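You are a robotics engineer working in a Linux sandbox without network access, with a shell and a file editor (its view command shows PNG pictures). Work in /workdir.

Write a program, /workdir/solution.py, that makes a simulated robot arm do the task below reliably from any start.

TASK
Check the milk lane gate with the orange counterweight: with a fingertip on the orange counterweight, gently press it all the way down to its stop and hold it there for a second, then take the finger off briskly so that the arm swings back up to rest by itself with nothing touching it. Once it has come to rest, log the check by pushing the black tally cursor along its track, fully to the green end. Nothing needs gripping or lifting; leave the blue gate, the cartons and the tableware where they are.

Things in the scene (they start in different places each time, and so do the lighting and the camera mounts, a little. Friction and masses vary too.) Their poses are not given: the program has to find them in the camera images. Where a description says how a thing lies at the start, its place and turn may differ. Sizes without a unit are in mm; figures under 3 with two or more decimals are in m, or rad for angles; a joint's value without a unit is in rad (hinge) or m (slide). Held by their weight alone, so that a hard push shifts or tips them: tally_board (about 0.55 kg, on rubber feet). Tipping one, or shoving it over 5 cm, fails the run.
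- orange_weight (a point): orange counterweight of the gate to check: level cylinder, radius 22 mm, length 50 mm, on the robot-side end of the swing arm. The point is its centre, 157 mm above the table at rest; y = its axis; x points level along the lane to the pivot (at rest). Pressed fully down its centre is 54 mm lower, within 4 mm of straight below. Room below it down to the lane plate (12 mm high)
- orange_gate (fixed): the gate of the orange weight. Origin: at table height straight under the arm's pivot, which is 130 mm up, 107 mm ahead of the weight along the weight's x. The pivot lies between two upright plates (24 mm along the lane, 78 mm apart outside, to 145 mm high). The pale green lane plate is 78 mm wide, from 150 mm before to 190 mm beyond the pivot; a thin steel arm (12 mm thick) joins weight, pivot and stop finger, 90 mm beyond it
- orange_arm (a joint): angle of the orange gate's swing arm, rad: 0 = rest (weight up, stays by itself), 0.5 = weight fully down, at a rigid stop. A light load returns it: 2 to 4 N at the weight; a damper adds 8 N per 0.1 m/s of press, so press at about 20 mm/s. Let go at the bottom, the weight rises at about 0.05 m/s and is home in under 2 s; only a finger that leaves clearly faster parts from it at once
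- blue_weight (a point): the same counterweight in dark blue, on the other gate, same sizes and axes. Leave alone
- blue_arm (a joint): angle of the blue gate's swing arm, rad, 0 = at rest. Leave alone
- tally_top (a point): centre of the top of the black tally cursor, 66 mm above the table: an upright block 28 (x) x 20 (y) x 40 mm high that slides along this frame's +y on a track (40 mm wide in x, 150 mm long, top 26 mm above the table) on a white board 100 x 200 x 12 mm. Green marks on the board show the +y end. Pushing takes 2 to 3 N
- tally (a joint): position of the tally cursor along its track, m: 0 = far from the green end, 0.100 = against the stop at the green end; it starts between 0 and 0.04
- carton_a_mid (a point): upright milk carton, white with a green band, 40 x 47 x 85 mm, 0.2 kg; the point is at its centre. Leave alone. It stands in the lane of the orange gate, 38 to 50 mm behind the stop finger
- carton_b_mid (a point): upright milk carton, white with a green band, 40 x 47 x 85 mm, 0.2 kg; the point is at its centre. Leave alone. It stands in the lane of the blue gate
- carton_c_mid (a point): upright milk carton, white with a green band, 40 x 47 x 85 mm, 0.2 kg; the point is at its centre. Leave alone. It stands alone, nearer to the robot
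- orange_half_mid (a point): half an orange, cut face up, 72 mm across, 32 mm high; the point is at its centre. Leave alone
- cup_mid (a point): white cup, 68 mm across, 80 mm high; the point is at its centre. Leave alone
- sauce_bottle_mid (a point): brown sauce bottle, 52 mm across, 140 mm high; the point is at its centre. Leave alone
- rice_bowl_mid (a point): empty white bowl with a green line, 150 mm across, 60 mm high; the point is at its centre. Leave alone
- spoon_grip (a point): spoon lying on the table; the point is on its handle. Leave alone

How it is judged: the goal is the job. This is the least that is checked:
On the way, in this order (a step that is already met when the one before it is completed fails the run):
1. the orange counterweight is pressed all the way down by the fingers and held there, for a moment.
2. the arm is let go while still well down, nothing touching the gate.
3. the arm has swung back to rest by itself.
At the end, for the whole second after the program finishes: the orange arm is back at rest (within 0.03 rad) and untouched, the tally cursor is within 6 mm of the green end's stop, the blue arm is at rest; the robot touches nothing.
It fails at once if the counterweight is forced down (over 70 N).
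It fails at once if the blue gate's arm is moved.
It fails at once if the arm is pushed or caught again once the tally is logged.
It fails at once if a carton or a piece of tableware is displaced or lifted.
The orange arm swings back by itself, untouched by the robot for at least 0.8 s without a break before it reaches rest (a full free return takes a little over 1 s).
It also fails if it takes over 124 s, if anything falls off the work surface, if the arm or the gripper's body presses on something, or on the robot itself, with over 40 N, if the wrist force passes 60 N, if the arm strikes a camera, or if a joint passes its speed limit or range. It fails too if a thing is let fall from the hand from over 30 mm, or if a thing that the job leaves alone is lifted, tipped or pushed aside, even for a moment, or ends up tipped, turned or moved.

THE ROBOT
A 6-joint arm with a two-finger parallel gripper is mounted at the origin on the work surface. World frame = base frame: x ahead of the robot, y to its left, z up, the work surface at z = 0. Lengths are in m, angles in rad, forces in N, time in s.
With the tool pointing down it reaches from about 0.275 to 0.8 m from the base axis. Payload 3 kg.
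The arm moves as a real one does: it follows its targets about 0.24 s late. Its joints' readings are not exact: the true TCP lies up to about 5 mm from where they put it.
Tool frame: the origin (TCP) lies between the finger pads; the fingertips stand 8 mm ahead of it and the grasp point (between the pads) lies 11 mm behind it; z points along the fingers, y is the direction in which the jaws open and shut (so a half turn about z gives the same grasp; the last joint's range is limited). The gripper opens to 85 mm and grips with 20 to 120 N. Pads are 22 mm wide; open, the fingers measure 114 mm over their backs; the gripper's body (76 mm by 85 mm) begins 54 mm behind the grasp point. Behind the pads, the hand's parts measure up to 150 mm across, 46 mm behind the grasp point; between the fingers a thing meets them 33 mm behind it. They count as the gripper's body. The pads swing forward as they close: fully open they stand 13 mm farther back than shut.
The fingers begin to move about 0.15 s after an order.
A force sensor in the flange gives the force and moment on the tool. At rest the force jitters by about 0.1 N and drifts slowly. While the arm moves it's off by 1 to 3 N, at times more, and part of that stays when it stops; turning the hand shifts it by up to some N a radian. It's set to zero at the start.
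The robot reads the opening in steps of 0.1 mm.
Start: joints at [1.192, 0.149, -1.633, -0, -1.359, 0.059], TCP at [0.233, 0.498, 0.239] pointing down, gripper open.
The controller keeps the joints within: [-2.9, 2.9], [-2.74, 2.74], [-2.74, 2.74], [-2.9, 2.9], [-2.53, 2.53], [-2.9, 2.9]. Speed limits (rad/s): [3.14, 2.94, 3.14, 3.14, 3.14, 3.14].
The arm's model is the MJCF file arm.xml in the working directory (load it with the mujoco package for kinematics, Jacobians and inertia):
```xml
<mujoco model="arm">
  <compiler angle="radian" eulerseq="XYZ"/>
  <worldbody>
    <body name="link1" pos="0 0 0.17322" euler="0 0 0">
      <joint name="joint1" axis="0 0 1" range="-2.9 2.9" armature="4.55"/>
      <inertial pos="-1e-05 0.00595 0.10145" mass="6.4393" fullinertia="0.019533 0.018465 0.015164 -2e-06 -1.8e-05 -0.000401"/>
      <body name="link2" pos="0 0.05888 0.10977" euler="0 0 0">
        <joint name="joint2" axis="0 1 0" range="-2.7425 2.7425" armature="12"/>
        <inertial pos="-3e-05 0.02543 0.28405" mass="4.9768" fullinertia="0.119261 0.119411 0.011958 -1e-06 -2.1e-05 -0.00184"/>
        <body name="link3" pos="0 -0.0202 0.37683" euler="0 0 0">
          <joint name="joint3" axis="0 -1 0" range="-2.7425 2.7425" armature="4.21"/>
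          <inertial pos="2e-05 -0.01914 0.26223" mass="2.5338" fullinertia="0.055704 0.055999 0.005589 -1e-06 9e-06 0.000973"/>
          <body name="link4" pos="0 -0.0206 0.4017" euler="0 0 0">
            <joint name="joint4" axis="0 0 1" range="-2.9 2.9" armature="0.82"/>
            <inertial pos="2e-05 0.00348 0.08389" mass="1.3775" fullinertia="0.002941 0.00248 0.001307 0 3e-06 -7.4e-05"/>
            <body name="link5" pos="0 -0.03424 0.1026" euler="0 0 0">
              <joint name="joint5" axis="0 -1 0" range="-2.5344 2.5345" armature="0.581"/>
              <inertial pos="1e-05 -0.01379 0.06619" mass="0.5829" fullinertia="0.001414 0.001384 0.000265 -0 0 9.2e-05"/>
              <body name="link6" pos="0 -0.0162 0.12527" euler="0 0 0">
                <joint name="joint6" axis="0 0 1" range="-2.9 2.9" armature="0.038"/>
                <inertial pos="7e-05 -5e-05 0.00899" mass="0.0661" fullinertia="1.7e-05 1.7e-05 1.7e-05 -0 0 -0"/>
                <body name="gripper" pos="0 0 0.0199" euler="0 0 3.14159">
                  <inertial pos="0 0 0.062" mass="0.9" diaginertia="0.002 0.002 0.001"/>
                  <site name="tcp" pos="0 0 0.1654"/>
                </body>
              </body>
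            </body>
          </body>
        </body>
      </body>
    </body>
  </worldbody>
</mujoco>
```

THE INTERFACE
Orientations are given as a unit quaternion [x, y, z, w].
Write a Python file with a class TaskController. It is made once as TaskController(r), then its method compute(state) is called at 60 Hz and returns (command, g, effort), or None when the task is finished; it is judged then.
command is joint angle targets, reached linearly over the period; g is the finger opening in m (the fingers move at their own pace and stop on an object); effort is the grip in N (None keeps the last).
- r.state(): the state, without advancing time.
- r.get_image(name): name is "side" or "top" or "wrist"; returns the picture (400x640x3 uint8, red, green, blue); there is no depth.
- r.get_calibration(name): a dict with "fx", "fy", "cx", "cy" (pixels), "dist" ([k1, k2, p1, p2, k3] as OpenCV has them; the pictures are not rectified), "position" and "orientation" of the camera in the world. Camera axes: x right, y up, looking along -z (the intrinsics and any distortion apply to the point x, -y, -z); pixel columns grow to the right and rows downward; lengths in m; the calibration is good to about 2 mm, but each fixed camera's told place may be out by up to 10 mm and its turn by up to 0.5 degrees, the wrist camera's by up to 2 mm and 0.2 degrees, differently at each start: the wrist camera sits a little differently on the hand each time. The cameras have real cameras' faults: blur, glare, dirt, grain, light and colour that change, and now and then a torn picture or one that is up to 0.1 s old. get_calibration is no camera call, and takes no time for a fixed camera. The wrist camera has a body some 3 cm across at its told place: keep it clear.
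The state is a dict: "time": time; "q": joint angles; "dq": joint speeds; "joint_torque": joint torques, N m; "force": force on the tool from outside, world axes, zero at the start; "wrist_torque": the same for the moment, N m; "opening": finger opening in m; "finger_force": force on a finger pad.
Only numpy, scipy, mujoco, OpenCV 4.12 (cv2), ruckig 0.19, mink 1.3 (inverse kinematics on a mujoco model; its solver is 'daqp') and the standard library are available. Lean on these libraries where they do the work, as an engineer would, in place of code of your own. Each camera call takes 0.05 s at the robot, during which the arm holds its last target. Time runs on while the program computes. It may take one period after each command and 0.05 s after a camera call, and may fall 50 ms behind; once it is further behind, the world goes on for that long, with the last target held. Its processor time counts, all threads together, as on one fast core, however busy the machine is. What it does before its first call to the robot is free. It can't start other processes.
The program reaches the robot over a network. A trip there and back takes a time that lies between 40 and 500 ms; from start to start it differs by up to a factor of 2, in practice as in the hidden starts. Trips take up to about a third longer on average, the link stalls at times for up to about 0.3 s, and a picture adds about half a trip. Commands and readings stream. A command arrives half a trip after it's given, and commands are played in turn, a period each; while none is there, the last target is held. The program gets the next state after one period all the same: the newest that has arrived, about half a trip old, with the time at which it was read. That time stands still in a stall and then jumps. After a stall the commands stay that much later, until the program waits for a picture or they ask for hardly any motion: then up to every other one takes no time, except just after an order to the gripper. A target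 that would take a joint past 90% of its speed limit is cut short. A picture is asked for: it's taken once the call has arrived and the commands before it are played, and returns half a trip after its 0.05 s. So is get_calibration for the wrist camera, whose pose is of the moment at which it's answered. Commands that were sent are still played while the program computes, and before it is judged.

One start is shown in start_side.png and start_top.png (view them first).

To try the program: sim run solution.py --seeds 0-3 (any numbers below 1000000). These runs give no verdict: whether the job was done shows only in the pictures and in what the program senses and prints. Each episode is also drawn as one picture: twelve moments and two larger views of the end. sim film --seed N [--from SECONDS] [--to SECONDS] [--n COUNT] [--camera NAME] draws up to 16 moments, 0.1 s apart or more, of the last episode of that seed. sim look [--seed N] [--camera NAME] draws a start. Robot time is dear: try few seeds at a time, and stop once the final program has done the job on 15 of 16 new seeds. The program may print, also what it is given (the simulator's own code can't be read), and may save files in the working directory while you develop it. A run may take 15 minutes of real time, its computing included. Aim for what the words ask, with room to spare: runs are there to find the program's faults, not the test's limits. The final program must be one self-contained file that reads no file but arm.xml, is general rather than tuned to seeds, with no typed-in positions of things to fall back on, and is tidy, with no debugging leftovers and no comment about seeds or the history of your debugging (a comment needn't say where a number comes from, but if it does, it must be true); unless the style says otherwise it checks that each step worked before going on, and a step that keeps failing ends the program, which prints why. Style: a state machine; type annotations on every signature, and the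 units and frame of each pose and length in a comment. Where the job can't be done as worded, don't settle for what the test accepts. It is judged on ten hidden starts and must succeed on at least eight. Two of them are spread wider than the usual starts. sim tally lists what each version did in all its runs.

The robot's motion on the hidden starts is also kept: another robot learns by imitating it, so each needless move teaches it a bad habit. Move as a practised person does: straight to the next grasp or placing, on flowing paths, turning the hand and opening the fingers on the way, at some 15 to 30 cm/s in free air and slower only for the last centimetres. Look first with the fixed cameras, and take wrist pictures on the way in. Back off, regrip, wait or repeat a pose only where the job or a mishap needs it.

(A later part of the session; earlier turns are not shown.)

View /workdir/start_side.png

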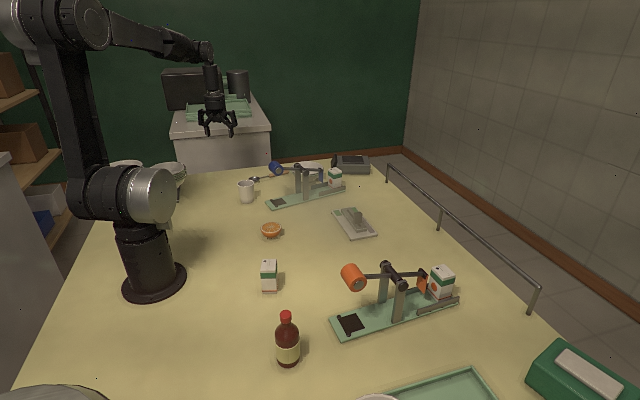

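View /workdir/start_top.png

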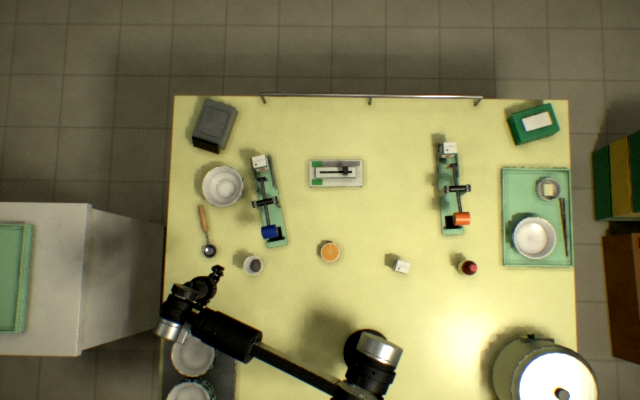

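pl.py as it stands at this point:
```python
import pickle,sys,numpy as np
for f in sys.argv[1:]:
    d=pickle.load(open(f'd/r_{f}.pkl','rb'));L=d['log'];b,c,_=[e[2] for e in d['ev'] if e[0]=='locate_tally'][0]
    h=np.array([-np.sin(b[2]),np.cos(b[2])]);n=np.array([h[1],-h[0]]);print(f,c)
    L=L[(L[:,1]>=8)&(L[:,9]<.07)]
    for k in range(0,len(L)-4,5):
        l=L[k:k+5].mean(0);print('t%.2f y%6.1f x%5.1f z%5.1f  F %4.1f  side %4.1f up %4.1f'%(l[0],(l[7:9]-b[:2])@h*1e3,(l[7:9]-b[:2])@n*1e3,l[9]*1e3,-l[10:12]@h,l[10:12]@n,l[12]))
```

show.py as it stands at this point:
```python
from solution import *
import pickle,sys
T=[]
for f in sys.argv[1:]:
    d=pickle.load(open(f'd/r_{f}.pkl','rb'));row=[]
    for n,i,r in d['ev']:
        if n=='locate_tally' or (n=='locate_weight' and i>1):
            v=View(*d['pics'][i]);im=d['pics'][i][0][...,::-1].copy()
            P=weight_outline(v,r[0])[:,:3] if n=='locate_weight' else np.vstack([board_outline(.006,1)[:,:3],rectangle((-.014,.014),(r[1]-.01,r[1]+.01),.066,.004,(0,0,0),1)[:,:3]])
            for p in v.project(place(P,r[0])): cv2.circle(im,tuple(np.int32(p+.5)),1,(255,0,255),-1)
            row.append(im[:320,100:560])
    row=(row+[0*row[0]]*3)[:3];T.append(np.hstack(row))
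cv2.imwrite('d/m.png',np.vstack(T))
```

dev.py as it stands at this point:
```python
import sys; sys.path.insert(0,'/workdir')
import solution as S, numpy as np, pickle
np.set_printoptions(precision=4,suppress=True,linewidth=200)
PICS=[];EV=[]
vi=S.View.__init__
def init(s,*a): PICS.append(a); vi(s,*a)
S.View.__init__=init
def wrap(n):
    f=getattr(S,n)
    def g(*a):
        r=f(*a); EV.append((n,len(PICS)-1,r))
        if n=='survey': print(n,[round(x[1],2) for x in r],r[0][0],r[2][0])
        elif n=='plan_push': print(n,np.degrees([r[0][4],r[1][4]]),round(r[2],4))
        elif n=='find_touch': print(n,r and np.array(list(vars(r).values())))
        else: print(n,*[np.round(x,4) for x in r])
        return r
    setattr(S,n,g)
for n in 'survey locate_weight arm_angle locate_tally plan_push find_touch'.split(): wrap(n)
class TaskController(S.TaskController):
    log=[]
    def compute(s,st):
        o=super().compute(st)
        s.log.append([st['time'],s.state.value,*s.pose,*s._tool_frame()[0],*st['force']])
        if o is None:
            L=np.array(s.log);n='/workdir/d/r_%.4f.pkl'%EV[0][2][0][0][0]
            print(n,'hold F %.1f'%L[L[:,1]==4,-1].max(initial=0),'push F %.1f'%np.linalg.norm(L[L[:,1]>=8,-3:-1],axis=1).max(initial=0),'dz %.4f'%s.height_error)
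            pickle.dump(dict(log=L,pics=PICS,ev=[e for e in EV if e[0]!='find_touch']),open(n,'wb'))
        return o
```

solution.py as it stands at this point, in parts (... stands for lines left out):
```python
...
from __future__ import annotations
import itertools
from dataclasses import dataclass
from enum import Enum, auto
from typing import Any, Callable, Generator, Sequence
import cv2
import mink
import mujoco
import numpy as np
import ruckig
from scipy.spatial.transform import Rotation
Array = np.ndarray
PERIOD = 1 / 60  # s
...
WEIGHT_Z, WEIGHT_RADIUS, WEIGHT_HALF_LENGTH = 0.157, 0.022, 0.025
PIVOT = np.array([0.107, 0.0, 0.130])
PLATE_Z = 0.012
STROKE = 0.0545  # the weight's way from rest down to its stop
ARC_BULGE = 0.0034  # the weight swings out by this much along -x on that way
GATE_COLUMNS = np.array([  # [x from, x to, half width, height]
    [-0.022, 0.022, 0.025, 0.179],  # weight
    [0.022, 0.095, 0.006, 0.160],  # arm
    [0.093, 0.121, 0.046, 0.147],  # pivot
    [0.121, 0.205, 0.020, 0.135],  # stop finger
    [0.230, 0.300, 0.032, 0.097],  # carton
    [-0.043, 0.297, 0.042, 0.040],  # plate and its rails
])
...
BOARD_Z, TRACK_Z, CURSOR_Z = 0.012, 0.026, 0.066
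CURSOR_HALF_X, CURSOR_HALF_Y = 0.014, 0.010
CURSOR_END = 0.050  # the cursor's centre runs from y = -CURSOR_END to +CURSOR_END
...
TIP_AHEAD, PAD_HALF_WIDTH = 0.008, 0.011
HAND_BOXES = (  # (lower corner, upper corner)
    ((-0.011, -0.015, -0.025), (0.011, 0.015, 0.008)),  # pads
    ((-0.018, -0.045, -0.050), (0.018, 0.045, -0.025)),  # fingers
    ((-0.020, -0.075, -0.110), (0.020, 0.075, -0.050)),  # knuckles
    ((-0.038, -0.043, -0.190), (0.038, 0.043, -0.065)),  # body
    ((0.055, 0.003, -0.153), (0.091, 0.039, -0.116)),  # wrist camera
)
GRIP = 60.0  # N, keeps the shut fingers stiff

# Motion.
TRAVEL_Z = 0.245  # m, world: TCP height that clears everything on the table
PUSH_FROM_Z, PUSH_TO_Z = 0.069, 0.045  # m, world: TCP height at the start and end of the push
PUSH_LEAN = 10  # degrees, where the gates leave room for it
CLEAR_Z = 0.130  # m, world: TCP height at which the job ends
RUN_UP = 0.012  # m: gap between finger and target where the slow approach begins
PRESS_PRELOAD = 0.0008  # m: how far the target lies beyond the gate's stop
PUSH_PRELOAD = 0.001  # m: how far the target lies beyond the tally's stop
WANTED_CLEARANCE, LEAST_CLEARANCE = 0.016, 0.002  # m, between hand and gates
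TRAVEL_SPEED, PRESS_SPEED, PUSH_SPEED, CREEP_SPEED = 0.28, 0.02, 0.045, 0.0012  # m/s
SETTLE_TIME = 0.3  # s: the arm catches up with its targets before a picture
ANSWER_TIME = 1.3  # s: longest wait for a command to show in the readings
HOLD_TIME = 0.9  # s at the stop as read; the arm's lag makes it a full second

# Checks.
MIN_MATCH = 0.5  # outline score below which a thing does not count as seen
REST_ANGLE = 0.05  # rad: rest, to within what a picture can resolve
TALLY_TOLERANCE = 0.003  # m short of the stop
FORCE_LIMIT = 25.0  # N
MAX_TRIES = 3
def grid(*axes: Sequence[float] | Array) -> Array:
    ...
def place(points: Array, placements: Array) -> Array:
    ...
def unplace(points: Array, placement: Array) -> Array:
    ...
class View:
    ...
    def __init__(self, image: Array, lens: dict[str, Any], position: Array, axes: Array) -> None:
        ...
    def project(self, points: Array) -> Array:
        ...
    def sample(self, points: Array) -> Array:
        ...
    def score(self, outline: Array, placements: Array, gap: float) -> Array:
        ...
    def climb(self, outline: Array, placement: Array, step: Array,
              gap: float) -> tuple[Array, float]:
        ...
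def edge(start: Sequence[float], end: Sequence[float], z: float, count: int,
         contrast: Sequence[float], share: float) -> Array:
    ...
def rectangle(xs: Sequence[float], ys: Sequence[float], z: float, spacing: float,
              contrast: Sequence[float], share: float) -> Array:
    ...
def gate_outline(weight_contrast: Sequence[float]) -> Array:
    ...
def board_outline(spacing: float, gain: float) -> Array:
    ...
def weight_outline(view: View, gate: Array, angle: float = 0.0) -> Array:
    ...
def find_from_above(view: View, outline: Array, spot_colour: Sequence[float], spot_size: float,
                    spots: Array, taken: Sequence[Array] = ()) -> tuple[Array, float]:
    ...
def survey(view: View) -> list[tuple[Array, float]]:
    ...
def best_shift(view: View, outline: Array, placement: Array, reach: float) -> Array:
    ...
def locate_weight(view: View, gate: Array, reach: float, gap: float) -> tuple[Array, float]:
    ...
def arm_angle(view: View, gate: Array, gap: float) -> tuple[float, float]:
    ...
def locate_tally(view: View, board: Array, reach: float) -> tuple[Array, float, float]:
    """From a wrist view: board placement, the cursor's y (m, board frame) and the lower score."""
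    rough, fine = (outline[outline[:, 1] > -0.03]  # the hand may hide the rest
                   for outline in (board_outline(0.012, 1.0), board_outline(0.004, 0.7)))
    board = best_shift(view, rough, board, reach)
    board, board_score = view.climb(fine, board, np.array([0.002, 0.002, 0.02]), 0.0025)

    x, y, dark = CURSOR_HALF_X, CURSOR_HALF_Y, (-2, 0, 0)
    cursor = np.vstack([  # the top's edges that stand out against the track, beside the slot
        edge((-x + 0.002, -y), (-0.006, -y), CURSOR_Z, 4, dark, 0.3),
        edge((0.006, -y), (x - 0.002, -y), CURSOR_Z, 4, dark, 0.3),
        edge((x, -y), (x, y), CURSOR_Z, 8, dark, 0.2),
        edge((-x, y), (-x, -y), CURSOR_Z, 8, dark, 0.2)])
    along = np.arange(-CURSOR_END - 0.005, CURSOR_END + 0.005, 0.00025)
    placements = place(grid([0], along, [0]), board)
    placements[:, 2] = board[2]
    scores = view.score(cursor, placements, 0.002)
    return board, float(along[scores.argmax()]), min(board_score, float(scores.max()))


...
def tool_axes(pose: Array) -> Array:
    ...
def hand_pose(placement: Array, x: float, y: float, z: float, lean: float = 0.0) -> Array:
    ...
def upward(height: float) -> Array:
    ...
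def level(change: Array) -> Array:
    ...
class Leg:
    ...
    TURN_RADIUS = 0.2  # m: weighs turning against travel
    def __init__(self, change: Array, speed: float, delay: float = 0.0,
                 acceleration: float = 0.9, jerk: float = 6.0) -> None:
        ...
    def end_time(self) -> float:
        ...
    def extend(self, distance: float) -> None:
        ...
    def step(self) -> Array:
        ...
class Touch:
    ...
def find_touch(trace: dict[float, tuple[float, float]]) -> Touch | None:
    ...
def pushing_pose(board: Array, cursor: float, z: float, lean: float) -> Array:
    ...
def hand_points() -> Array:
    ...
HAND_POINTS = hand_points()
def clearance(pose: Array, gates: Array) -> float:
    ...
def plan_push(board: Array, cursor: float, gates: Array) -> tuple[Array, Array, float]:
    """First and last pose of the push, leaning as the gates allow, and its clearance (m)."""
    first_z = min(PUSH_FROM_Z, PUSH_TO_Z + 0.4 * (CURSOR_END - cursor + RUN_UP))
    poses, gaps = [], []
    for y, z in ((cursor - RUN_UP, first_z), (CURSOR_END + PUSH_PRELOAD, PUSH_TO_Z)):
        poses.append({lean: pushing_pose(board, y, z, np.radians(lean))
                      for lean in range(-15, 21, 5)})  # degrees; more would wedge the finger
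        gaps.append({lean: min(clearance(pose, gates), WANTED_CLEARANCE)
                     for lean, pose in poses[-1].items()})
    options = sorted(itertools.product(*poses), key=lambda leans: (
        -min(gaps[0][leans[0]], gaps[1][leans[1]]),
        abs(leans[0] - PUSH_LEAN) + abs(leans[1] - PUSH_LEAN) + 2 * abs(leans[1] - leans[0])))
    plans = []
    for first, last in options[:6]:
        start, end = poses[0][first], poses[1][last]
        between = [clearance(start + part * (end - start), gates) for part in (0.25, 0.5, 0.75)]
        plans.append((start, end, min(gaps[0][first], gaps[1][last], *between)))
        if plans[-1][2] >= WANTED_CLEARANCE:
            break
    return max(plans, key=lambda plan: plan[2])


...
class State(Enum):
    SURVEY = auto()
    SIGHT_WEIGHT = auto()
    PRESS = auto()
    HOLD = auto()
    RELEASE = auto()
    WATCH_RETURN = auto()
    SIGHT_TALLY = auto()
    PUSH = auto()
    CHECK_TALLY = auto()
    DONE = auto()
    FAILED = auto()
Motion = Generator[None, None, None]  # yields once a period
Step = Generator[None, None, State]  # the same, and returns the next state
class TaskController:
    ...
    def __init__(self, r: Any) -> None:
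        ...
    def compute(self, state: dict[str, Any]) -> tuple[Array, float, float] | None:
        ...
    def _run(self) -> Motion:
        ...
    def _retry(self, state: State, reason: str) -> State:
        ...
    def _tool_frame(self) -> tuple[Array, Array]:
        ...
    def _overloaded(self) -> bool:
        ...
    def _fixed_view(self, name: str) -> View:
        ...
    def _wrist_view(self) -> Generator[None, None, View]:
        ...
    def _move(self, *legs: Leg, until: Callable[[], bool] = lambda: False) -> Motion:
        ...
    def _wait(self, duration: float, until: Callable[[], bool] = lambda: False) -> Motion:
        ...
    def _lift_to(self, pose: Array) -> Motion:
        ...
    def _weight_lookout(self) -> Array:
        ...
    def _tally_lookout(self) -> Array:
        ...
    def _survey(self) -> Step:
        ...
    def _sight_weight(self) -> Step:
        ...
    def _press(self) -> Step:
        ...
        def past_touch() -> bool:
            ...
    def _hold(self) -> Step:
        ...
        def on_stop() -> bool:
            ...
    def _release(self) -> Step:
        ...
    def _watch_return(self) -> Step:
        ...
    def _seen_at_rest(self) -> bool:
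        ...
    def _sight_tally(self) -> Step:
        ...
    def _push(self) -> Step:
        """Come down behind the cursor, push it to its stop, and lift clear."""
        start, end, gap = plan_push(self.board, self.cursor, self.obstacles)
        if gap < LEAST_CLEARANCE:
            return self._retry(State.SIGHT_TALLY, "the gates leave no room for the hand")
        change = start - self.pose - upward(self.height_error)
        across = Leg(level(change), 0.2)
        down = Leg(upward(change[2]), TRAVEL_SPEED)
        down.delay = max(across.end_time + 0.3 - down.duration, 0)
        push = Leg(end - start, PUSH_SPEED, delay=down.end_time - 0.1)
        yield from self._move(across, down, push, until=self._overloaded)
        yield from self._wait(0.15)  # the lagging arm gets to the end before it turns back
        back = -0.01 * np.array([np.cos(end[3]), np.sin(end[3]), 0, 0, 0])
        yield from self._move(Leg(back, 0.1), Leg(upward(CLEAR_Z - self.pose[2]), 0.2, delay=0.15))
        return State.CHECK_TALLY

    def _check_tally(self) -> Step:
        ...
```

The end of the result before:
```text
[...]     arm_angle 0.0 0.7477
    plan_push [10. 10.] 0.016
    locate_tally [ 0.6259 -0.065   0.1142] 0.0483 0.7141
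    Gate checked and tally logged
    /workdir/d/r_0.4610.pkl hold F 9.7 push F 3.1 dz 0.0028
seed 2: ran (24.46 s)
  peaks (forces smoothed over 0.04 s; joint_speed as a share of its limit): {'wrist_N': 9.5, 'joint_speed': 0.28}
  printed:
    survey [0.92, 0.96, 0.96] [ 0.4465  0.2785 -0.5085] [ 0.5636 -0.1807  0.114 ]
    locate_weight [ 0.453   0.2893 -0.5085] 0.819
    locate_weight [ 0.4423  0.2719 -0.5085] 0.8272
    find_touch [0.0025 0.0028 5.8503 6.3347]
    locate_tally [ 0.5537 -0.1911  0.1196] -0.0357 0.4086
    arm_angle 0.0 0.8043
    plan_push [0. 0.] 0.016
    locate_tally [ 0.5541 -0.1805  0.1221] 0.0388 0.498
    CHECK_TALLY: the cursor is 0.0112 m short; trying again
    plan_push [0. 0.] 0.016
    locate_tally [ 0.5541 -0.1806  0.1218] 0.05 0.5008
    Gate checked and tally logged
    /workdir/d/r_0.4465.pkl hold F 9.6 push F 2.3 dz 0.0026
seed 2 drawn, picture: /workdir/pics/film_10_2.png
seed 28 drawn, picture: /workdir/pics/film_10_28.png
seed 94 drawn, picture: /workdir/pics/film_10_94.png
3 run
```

```bash
cd /workdir; python pl.py 0.4396 0.4610 0.4465; python show.py 0.4396 0.4610 0.4465
```

View /workdir/d/m.png

```text
0.4396 -0.013999999999999964
t16.65 y -42.2 x -1.2 z 65.5  F -0.2  side  0.5 up  0.7
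t16.72 y -40.6 x -2.5 z 62.8  F  0.3  side  0.0 up -0.1
t16.81 y -37.1 x -2.5 z 60.9  F  1.4  side -0.5 up  1.9
t16.90 y -32.8 x -1.3 z 60.4  F  1.0  side -1.3 up  0.9
t16.94 y -30.9 x -0.9 z 60.1  F  1.2  side -1.2 up  1.5
t17.01 y -27.7 x -0.2 z 59.5  F  1.5  side -1.3 up  1.9
t17.10 y -23.6 x  0.4 z 58.6  F  0.9  side -0.5 up  2.1
t17.23 y -17.6 x  1.1 z 56.9  F  0.8  side -0.3 up  2.1
t17.32 y -13.9 x  1.5 z 55.7  F  1.2  side -0.0 up  2.0
t17.36 y -11.7 x  1.5 z 55.0  F  1.6  side  0.5 up  2.1
t17.43 y  -8.3 x  1.4 z 53.9  F  1.4  side -0.2 up  2.1
t17.56 y  -3.0 x  1.1 z 52.1  F  1.4  side  0.6 up  2.1
t17.66 y   1.3 x  0.6 z 50.7  F  1.4  side  0.6 up  2.7
t17.75 y   5.0 x  0.4 z 49.4  F  1.4  side  0.3 up  2.3
t17.82 y   8.2 x  0.3 z 48.3  F  1.5  side  0.5 up  2.6
t17.91 y  11.9 x  0.2 z 47.1  F  1.4  side  0.1 up  2.4
t18.00 y  15.7 x  0.1 z 45.8  F  1.3  side  0.1 up  2.7
t18.07 y  18.7 x  0.1 z 44.8  F  0.9  side  0.2 up  2.3
t18.15 y  21.7 x  0.0 z 43.8  F  0.7  side  0.6 up  2.5
t18.25 y  24.0 x -0.0 z 42.9  F  2.2  side  0.3 up  4.1
t18.33 y  24.9 x  0.0 z 42.7  F  2.6  side  0.1 up  4.4
t18.40 y  25.1 x  0.1 z 42.6  F  2.7  side  0.2 up  4.4
t18.49 y  25.1 x  0.0 z 42.6  F  2.6  side  0.4 up  4.1
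t18.57 y  24.9 x -0.3 z 42.4  F  0.6  side  0.8 up  2.2
t18.66 y  23.6 x -1.7 z 42.7  F -0.6  side  0.2 up -0.6
t18.74 y  22.0 x -1.7 z 47.8  F -0.7  side  0.6 up -0.7
t18.79 y  20.5 x -1.8 z 53.3  F -0.7  side  0.5 up -0.7
0.4610 -0.038499999999999986
t16.87 y -71.6 x -0.5 z 68.8  F  1.1  side -0.1 up  0.4
t16.95 y -68.2 x -0.3 z 67.0  F  0.4  side  0.1 up  0.0
t17.02 y -64.0 x -0.1 z 65.4  F  0.9  side -0.1 up -0.0
t17.12 y -59.3 x -0.0 z 63.7  F  0.4  side  0.2 up  0.1
t17.20 y -55.5 x  0.0 z 62.4  F  2.0  side  0.0 up  2.6
t17.27 y -52.5 x  0.1 z 61.4  F  2.2  side -0.3 up  2.9
t17.35 y -48.4 x -0.0 z 59.9  F  2.3  side -0.1 up  2.5
t17.44 y -44.3 x -0.2 z 58.5  F  2.1  side  0.3 up  2.5
t17.50 y -41.7 x -0.4 z 57.6  F  2.1  side  0.2 up  2.3
t17.55 y -39.4 x -0.5 z 56.7  F  2.3  side  0.2 up  2.4
t17.65 y -34.8 x -0.7 z 55.3  F  2.0  side -0.1 up  2.3
t17.76 y -30.4 x -0.8 z 53.8  F  2.1  side  0.0 up  2.0
t17.79 y -28.8 x -0.8 z 53.4  F  2.4  side -0.0 up  1.8
t17.88 y -25.3 x -0.9 z 52.6  F  2.6  side -0.2 up  2.5
t17.99 y -20.1 x -0.7 z 52.4  F  2.0  side -1.4 up  2.4
t18.09 y -15.6 x -0.4 z 51.9  F  2.3  side -0.8 up  2.0
t18.19 y -11.7 x -0.1 z 51.2  F  2.2  side -0.5 up  1.9
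t18.23 y -10.0 x -0.0 z 50.9  F  2.6  side -0.5 up  2.1
t18.32 y  -6.2 x  0.1 z 50.1  F  2.5  side -0.2 up  2.0
t18.43 y  -1.3 x  0.2 z 49.0  F  2.0  side -0.3 up  2.1
t18.48 y   1.2 x  0.2 z 48.4  F  2.1  side  0.2 up  1.8
t18.55 y   4.2 x  0.1 z 47.7  F  2.5  side  0.0 up  1.7
t18.63 y   7.9 x  0.1 z 46.9  F  2.3  side -0.1 up  1.9
t18.72 y  11.6 x  0.2 z 46.1  F  2.7  side -0.3 up  2.3
t18.77 y  14.1 x  0.2 z 45.6  F  2.5  side -0.2 up  2.0
t18.85 y  17.2 x  0.3 z 45.1  F  2.6  side -0.3 up  2.5
t18.97 y  21.8 x  0.4 z 44.2  F  2.0  side -0.4 up  2.6
t19.08 y  24.4 x  0.4 z 43.8  F  2.0  side -0.8 up  2.2
t19.19 y  25.4 x  0.5 z 43.6  F  2.1  side -0.8 up  2.2
t19.28 y  25.5 x  0.5 z 43.6  F  2.2  side -0.8 up  2.0
t19.34 y  25.5 x  0.5 z 43.6  F  2.3  side -1.0 up  1.8
t19.39 y  25.3 x  0.5 z 43.6  F  1.5  side -0.6 up  1.1
t19.52 y  23.4 x  0.1 z 43.6  F  0.8  side  0.1 up -0.4
t19.60 y  20.9 x -2.1 z 46.1  F  0.6  side -0.1 up -1.8
t19.68 y  18.4 x -3.7 z 55.3  F  0.4  side -1.0 up -2.1
0.4465 -0.03574999999999998
t15.67 y -69.1 x -1.1 z 68.9  F -0.4  side  0.6 up  0.3
t15.76 y -67.2 x -2.1 z 66.1  F -0.2  side  0.1 up  0.5
t15.85 y -63.0 x -2.4 z 63.0  F -0.8  side  0.0 up  0.5
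t15.92 y -59.3 x -2.4 z 60.8  F -0.7  side  0.4 up  0.3
t16.00 y -54.8 x -2.1 z 59.1  F  0.3  side  0.2 up  0.3
t16.08 y -51.1 x -1.5 z 59.1  F  0.4  side -0.5 up -0.4
t16.15 y -47.8 x -0.9 z 59.3  F  1.4  side -0.1 up -1.3
t16.25 y -43.4 x -0.3 z 59.4  F  1.9  side  0.3 up  0.3
t16.35 y -39.1 x  0.0 z 59.0  F  1.5  side -0.2 up  1.6
t16.43 y -35.7 x  0.2 z 58.4  F  1.4  side  0.2 up  1.2
t16.51 y -31.9 x  0.2 z 57.5  F  1.8  side  0.5 up  1.5
t16.60 y -28.0 x  0.2 z 56.6  F  1.3  side -0.2 up  1.6
t16.68 y -24.3 x  0.1 z 55.6  F  1.6  side  0.1 up  1.2
t16.73 y -22.5 x  0.1 z 55.2  F  2.0  side -0.3 up  1.1
t16.76 y -20.8 x  0.1 z 54.7  F  2.0  side -0.1 up  1.4
t16.86 y -16.8 x  0.1 z 53.8  F  2.0  side  0.1 up  1.4
t17.01 y  -9.8 x  0.0 z 52.1  F  1.8  side  0.5 up  0.8
t17.09 y  -6.5 x  0.0 z 51.2  F  1.4  side  0.3 up  1.3
t17.16 y  -3.6 x  0.0 z 50.5  F  1.2  side -0.4 up  1.1
t17.24 y  -0.8 x  0.0 z 49.9  F  1.2  side  0.2 up  1.2
t17.32 y   1.9 x  0.0 z 49.2  F  1.1  side  0.0 up  1.6
t17.43 y   5.4 x  0.1 z 48.3  F  1.4  side  0.1 up  0.9
t17.52 y   9.0 x  0.0 z 47.4  F  1.6  side  0.4 up  1.1
t17.57 y  11.5 x  0.0 z 46.8  F  1.5  side  0.4 up  1.4
t17.63 y  14.0 x -0.0 z 46.2  F  1.8  side  0.3 up  1.7
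t17.69 y  16.6 x  0.0 z 45.6  F  1.6  side  0.0 up  1.1
t17.78 y  20.4 x  0.0 z 44.7  F  1.4  side -0.2 up  1.2
t17.89 y  25.1 x  0.0 z 43.6  F  1.2  side -0.1 up  1.1
t17.95 y  26.9 x  0.0 z 43.2  F  1.4  side  0.0 up  1.4
t18.09 y  28.8 x  0.0 z 42.7  F  1.1  side  0.3 up  1.4
t18.18 y  29.0 x  0.0 z 42.6  F  0.9  side -0.0 up  1.3
t18.27 y  29.0 x  0.0 z 42.6  F  0.3  side  0.4 up  1.2
t18.32 y  28.5 x -0.2 z 42.6  F -0.8  side  0.2 up  0.3
t18.35 y  27.9 x -0.2 z 42.9  F -0.6  side  0.4 up -0.0
t18.48 y  24.7 x -1.0 z 52.6  F -0.8  side  0.2 up -1.6
t19.43 y  19.8 x  0.8 z 65.0  F -0.9  side  0.4 up -1.1
t20.76 y  15.9 x  2.4 z 59.6  F -0.8  side  0.2 up -0.4
t20.84 y  16.2 x  1.7 z 55.5  F -0.2  side -0.1 up -0.1
t20.93 y  16.7 x  0.9 z 52.6  F -0.0  side  0.3 up  0.3
t21.00 y  18.3 x  0.5 z 50.9  F -0.4  side  0.6 up  0.2
t21.09 y  22.3 x  0.5 z 48.7  F -0.6  side  0.2 up  0.3
t21.18 y  27.1 x  0.6 z 46.4  F -0.1  side -0.5 up  0.2
t21.24 y  30.3 x  0.8 z 44.9  F  0.6  side -0.4 up  1.3
t21.31 y  33.7 x  0.9 z 43.3  F  0.9  side  0.2 up  1.5
t21.39 y  36.8 x  0.9 z 41.9  F  1.2  side  0.3 up  1.1
t21.51 y  39.4 x  0.8 z 40.6  F  1.3  side  0.3 up  1.4
t21.57 y  40.0 x  0.8 z 40.3  F  1.3  side  0.2 up  1.5
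t21.66 y  40.2 x  0.8 z 40.2  F  1.1  side  0.0 up  1.5
t21.76 y  40.2 x  0.8 z 40.2  F  1.2  side  0.4 up  1.2
t21.84 y  39.8 x  0.6 z 40.2  F  0.2  side  0.6 up -0.2
t21.91 y  37.8 x  0.6 z 42.0  F  0.5  side  0.5 up -0.6
t21.98 y  35.9 x  0.6 z 47.4  F  0.3  side  0.4 up -1.0
t22.08 y  33.5 x  1.1 z 61.1  F -0.1  side  0.5 up -0.4
```

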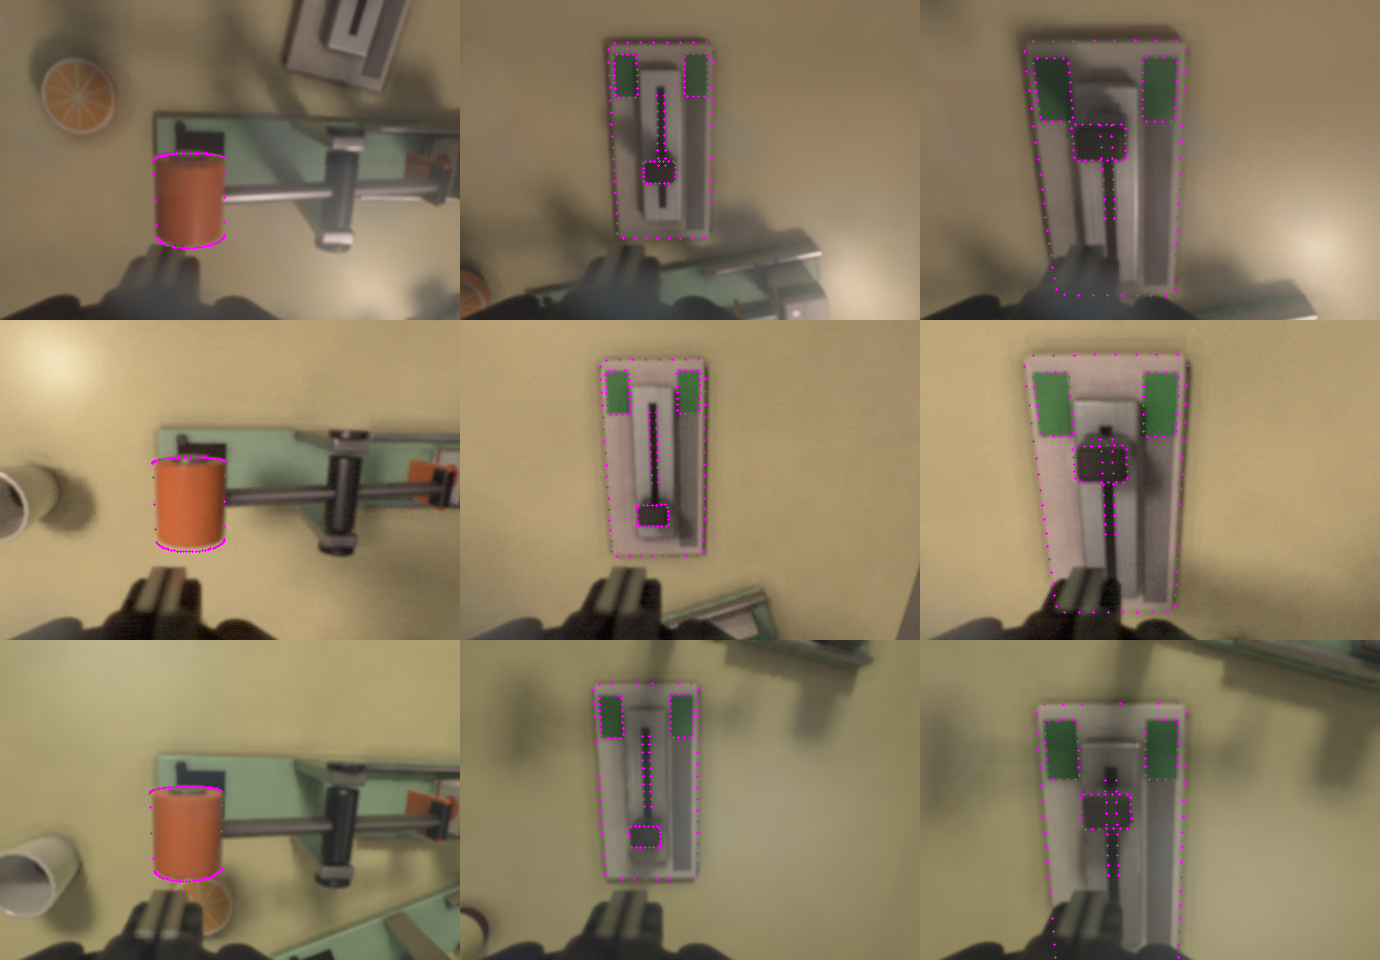

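```bash
cd /workdir; python - <<'E'
s=open('solution.py').read()
def rep(a,b):
    global s
    assert s.count(a)==1,a
    s=s.replace(a,b)
rep("0.069, 0.045","0.069, 0.043")
rep("    first_z = min(PUSH_FROM_Z, PUSH_TO_Z + 0.4 * (CURSOR_END - cursor + RUN_UP))\n","")
rep("(cursor - RUN_UP, first_z)","(cursor - RUN_UP, PUSH_FROM_Z)")
rep("+ 2 * abs(leans[1] - leans[0])","+ abs(leans[1] - leans[0]) / 2")
rep("TRAVEL_SPEED, PRESS_SPEED, PUSH_SPEED, CREEP_SPEED = 0.28, 0.02, 0.045, 0.0012  # m/s\n","""TRAVEL_SPEED, PRESS_SPEED, CREEP_SPEED = 0.28, 0.02, 0.0012  # m/s
SINK_SPEED = 0.02  # m/s during the push: more than a sticking joint can lift the finger
""")
rep("        push = Leg(end - start, PUSH_SPEED, delay=down.end_time - 0.1)\n","""        speed = SINK_SPEED * np.linalg.norm((end - start)[:3]) / (PUSH_FROM_Z - PUSH_TO_Z)  # m/s
        push = Leg(end - start, speed, delay=down.end_time - 0.12, acceleration=0.3)
""")
rep("CURSOR_HALF_Y, (-2, 0, 0)","CURSOR_HALF_Y, (-3, 0, 0)")
open('solution.py','w').write(s)
s=open('dev.py').read()
s=s.replace("            pickle.dump","""            T=[e[2] for e in EV if e[0]=='locate_tally']
            if len(T)>1: print('SHIFT mm',np.round((T[-1][0]-T[0][0])[:2]*1e3,1),'cursor',round(T[-1][1]*1e3,1),[(int(L[i,1]),round(float(L[i,0]),1)) for i in np.flatnonzero(np.diff(L[:,1]))+1])
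            pickle.dump""")
open('dev.py','w').write(s)
E
sim run dev.py --seeds 2,4,21,39,123,107
```

```text
seed 2: ran (24.6 s)
  peaks (forces smoothed over 0.04 s; joint_speed as a share of its limit): {'wrist_N': 9.5, 'joint_speed': 0.28}
  printed:
    survey [0.92, 0.96, 0.96] [ 0.4465  0.2785 -0.5085] [ 0.5636 -0.1807  0.114 ]
    locate_weight [ 0.453   0.2893 -0.5085] 0.819
    locate_weight [ 0.4423  0.2719 -0.5085] 0.8272
    find_touch [0.0025 0.0028 5.8503 6.3347]
    locate_tally [ 0.5537 -0.1911  0.1196] -0.0357 0.5596
    arm_angle 0.0 0.8043
    plan_push [10.  0.] 0.016
    locate_tally [ 0.5533 -0.1871  0.1196] 0.0458 0.6672
    CHECK_TALLY: the cursor is 0.0042 m short; trying again
    plan_push [10.  0.] 0.016
    locate_tally [ 0.5538 -0.1871  0.1209] 0.0495 0.665
    Gate checked and tally logged
    /workdir/d/r_0.4465.pkl hold F 9.6 push F 2.8 dz 0.0026
    SHIFT mm [0.1 3.9] cursor 49.5 [(2, 3.1), (3, 3.4), (4, 8.1), (5, 9.8), (7, 12.2), (8, 12.6), (9, 17.6), (8, 17.9), (9, 22.1), (10, 22.4)]
seed 4: ran (21.2 s, 0.06 s of it while the program computed)
  peaks (forces smoothed over 0.04 s; joint_speed as a share of its limit): {'wrist_N': 12.58, 'joint_speed': 0.32}
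  printed:
    survey [0.84, 0.92, 0.9] [0.4648 0.2773 0.1669] [ 0.5904 -0.2173 -0.0884]
    locate_weight [0.4715 0.2641 0.1669] 0.8192
    locate_weight [0.4728 0.2701 0.1669] 0.7878
    find_touch [0.0025 0.003  7.2573 7.6014]
    locate_tally [ 0.5962 -0.2227 -0.0753] -0.0407 0.8612
    arm_angle 0.0 0.8631
    plan_push [10. 10.] 0.016
    locate_tally [ 0.5968 -0.2207 -0.0721] 0.0493 0.7771
    Gate checked and tally logged
    /workdir/d/r_0.4648.pkl hold F 11.5 push F 3.0 dz 0.0028
    SHIFT mm [0.6 2. ] cursor 49.3 [(2, 3.5), (3, 3.8), (4, 8.8), (5, 10.5), (7, 13.0), (8, 13.4), (9, 18.6), (10, 18.9)]
seed 21: ran (24.53 s, 0.06 s of it while the program computed)
  peaks (forces smoothed over 0.04 s; joint_speed as a share of its limit): {'wrist_N': 11.57, 'joint_speed': 0.33}
  printed:
    survey [0.89, 0.84, 0.95] [ 0.522  -0.3412  0.1394] [ 0.4777 -0.0755 -0.4426]
    locate_weight [ 0.5053 -0.3618  0.1394] 0.3928
    locate_weight [ 0.5126 -0.3526  0.1394] 0.8618
    find_touch [0.0028 0.0031 6.8969 7.0484]
    arm_angle 0.08 0.9482
    locate_tally [ 0.4572 -0.0854 -0.4376] -0.0322 0.695
    plan_push [10. 10.] 0.016
    locate_tally [ 0.4585 -0.088  -0.4379] 0.0515 0.7753
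    Gate checked and tally logged
    /workdir/d/r_0.5220.pkl hold F 9.7 push F 6.7 dz 0.0030
    SHIFT mm [ 1.4 -2.6] cursor 51.5 [(2, 5.6), (3, 5.9), (4, 10.8), (6, 12.6), (7, 17.0), (8, 17.3), (9, 21.9), (10, 22.2)]
seed 39: ran (26.59 s, 0.06 s of it while the program computed)
  peaks (forces smoothed over 0.04 s; joint_speed as a share of its limit): {'wrist_N': 14.03, 'joint_speed': 0.32}
  printed:
    survey [0.66, 0.86, 0.91] [ 0.4483  0.0105 -0.5846] [ 0.5146 -0.3423  0.1123]
    locate_weight [ 0.4544  0.0095 -0.5846] 0.9018
    locate_weight [ 0.4454  0.0139 -0.5846] 0.8814
    find_touch [0.0022 0.0029 6.9988 7.1464]
    locate_tally [ 0.5068 -0.3418  0.1254] -0.0452 0.8539
    arm_angle 0.0 0.8925
    plan_push [10. 10.] 0.016
    locate_tally [ 0.5088 -0.332   0.1239] 0.0423 0.7657
    CHECK_TALLY: the cursor is 0.0077 m short; trying again
    plan_push [10. 10.] 0.016
    locate_tally [ 0.5086 -0.3329  0.1254] 0.052 0.7636
    Gate checked and tally logged
    /workdir/d/r_0.4483.pkl hold F 13.0 push F 8.1 dz 0.0026
    SHIFT mm [1.7 8.9] cursor 52.0 [(2, 4.7), (3, 4.9), (4, 9.9), (5, 11.7), (7, 13.9), (8, 14.1), (9, 19.6), (8, 19.9), (9, 23.9), (10, 24.2)]
seed 123: ran (21.26 s)
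  peaks (forces smoothed over 0.04 s; joint_speed as a share of its limit): {'wrist_N': 12.96, 'joint_speed': 0.33}
  printed:
    survey [0.85, 0.74, 0.68] [0.3629 0.267  0.0648] [ 0.6176 -0.283  -0.2743]
    locate_weight [0.3669 0.2688 0.0648] 0.7351
    locate_weight [0.3585 0.2533 0.0648] 0.7868
    find_touch [0.0022 0.0025 6.7254 6.5932]
    locate_tally [ 0.5994 -0.2933 -0.2689] -0.0365 0.7658
    arm_angle 0.0 0.7102
    plan_push [10. 10.] 0.016
    locate_tally [ 0.5996 -0.2916 -0.2661] 0.049 0.7809
    Gate checked and tally logged
    /workdir/d/r_0.3629.pkl hold F 12.0 push F 3.2 dz 0.0023
    SHIFT mm [0.2 1.7] cursor 49.0 [(2, 3.2), (3, 3.5), (4, 8.3), (5, 10.1), (7, 13.0), (8, 13.3), (9, 18.6), (10, 18.9)]
seed 107: ran (23.57 s)
  peaks (forces smoothed over 0.04 s; joint_speed as a share of its limit): {'wrist_N': 11.39, 'joint_speed': 0.36}
  printed:
    survey [0.86, 0.92, 0.95] [ 0.3538 -0.3031  0.3491] [ 0.4998  0.2157 -0.2244]
    locate_weight [ 0.3522 -0.2958  0.3491] 0.8591
    locate_weight [ 0.3578 -0.2943  0.3491] 0.8963
    find_touch [0.0025 0.0028 6.338  6.7924]
    locate_tally [ 0.5008  0.2339 -0.2229] -0.0347 0.7314
    arm_angle 0.0 0.8583
    plan_push [10. 10.] 0.016
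    locate_tally [ 0.5     0.2314 -0.2179] 0.0525 0.7932
    Gate checked and tally logged
    /workdir/d/r_0.3538.pkl hold F 11.9 push F 4.8 dz 0.0026
    SHIFT mm [-0.9 -2.5] cursor 52.5 [(2, 5.6), (3, 5.9), (4, 10.8), (5, 12.7), (7, 15.2), (8, 15.5), (9, 20.8), (10, 21.1)]
seed 2 drawn, picture: /workdir/pics/film_16_2.png
seed 4 drawn, picture: /workdir/pics/film_16_4.png
seed 21 drawn, picture: /workdir/pics/film_16_21.png
seed 39 drawn, picture: /workdir/pics/film_16_39.png
seed 107 drawn, picture: /workdir/pics/film_16_107.png
seed 123 drawn, picture: /workdir/pics/film_16_123.png
6 run
```

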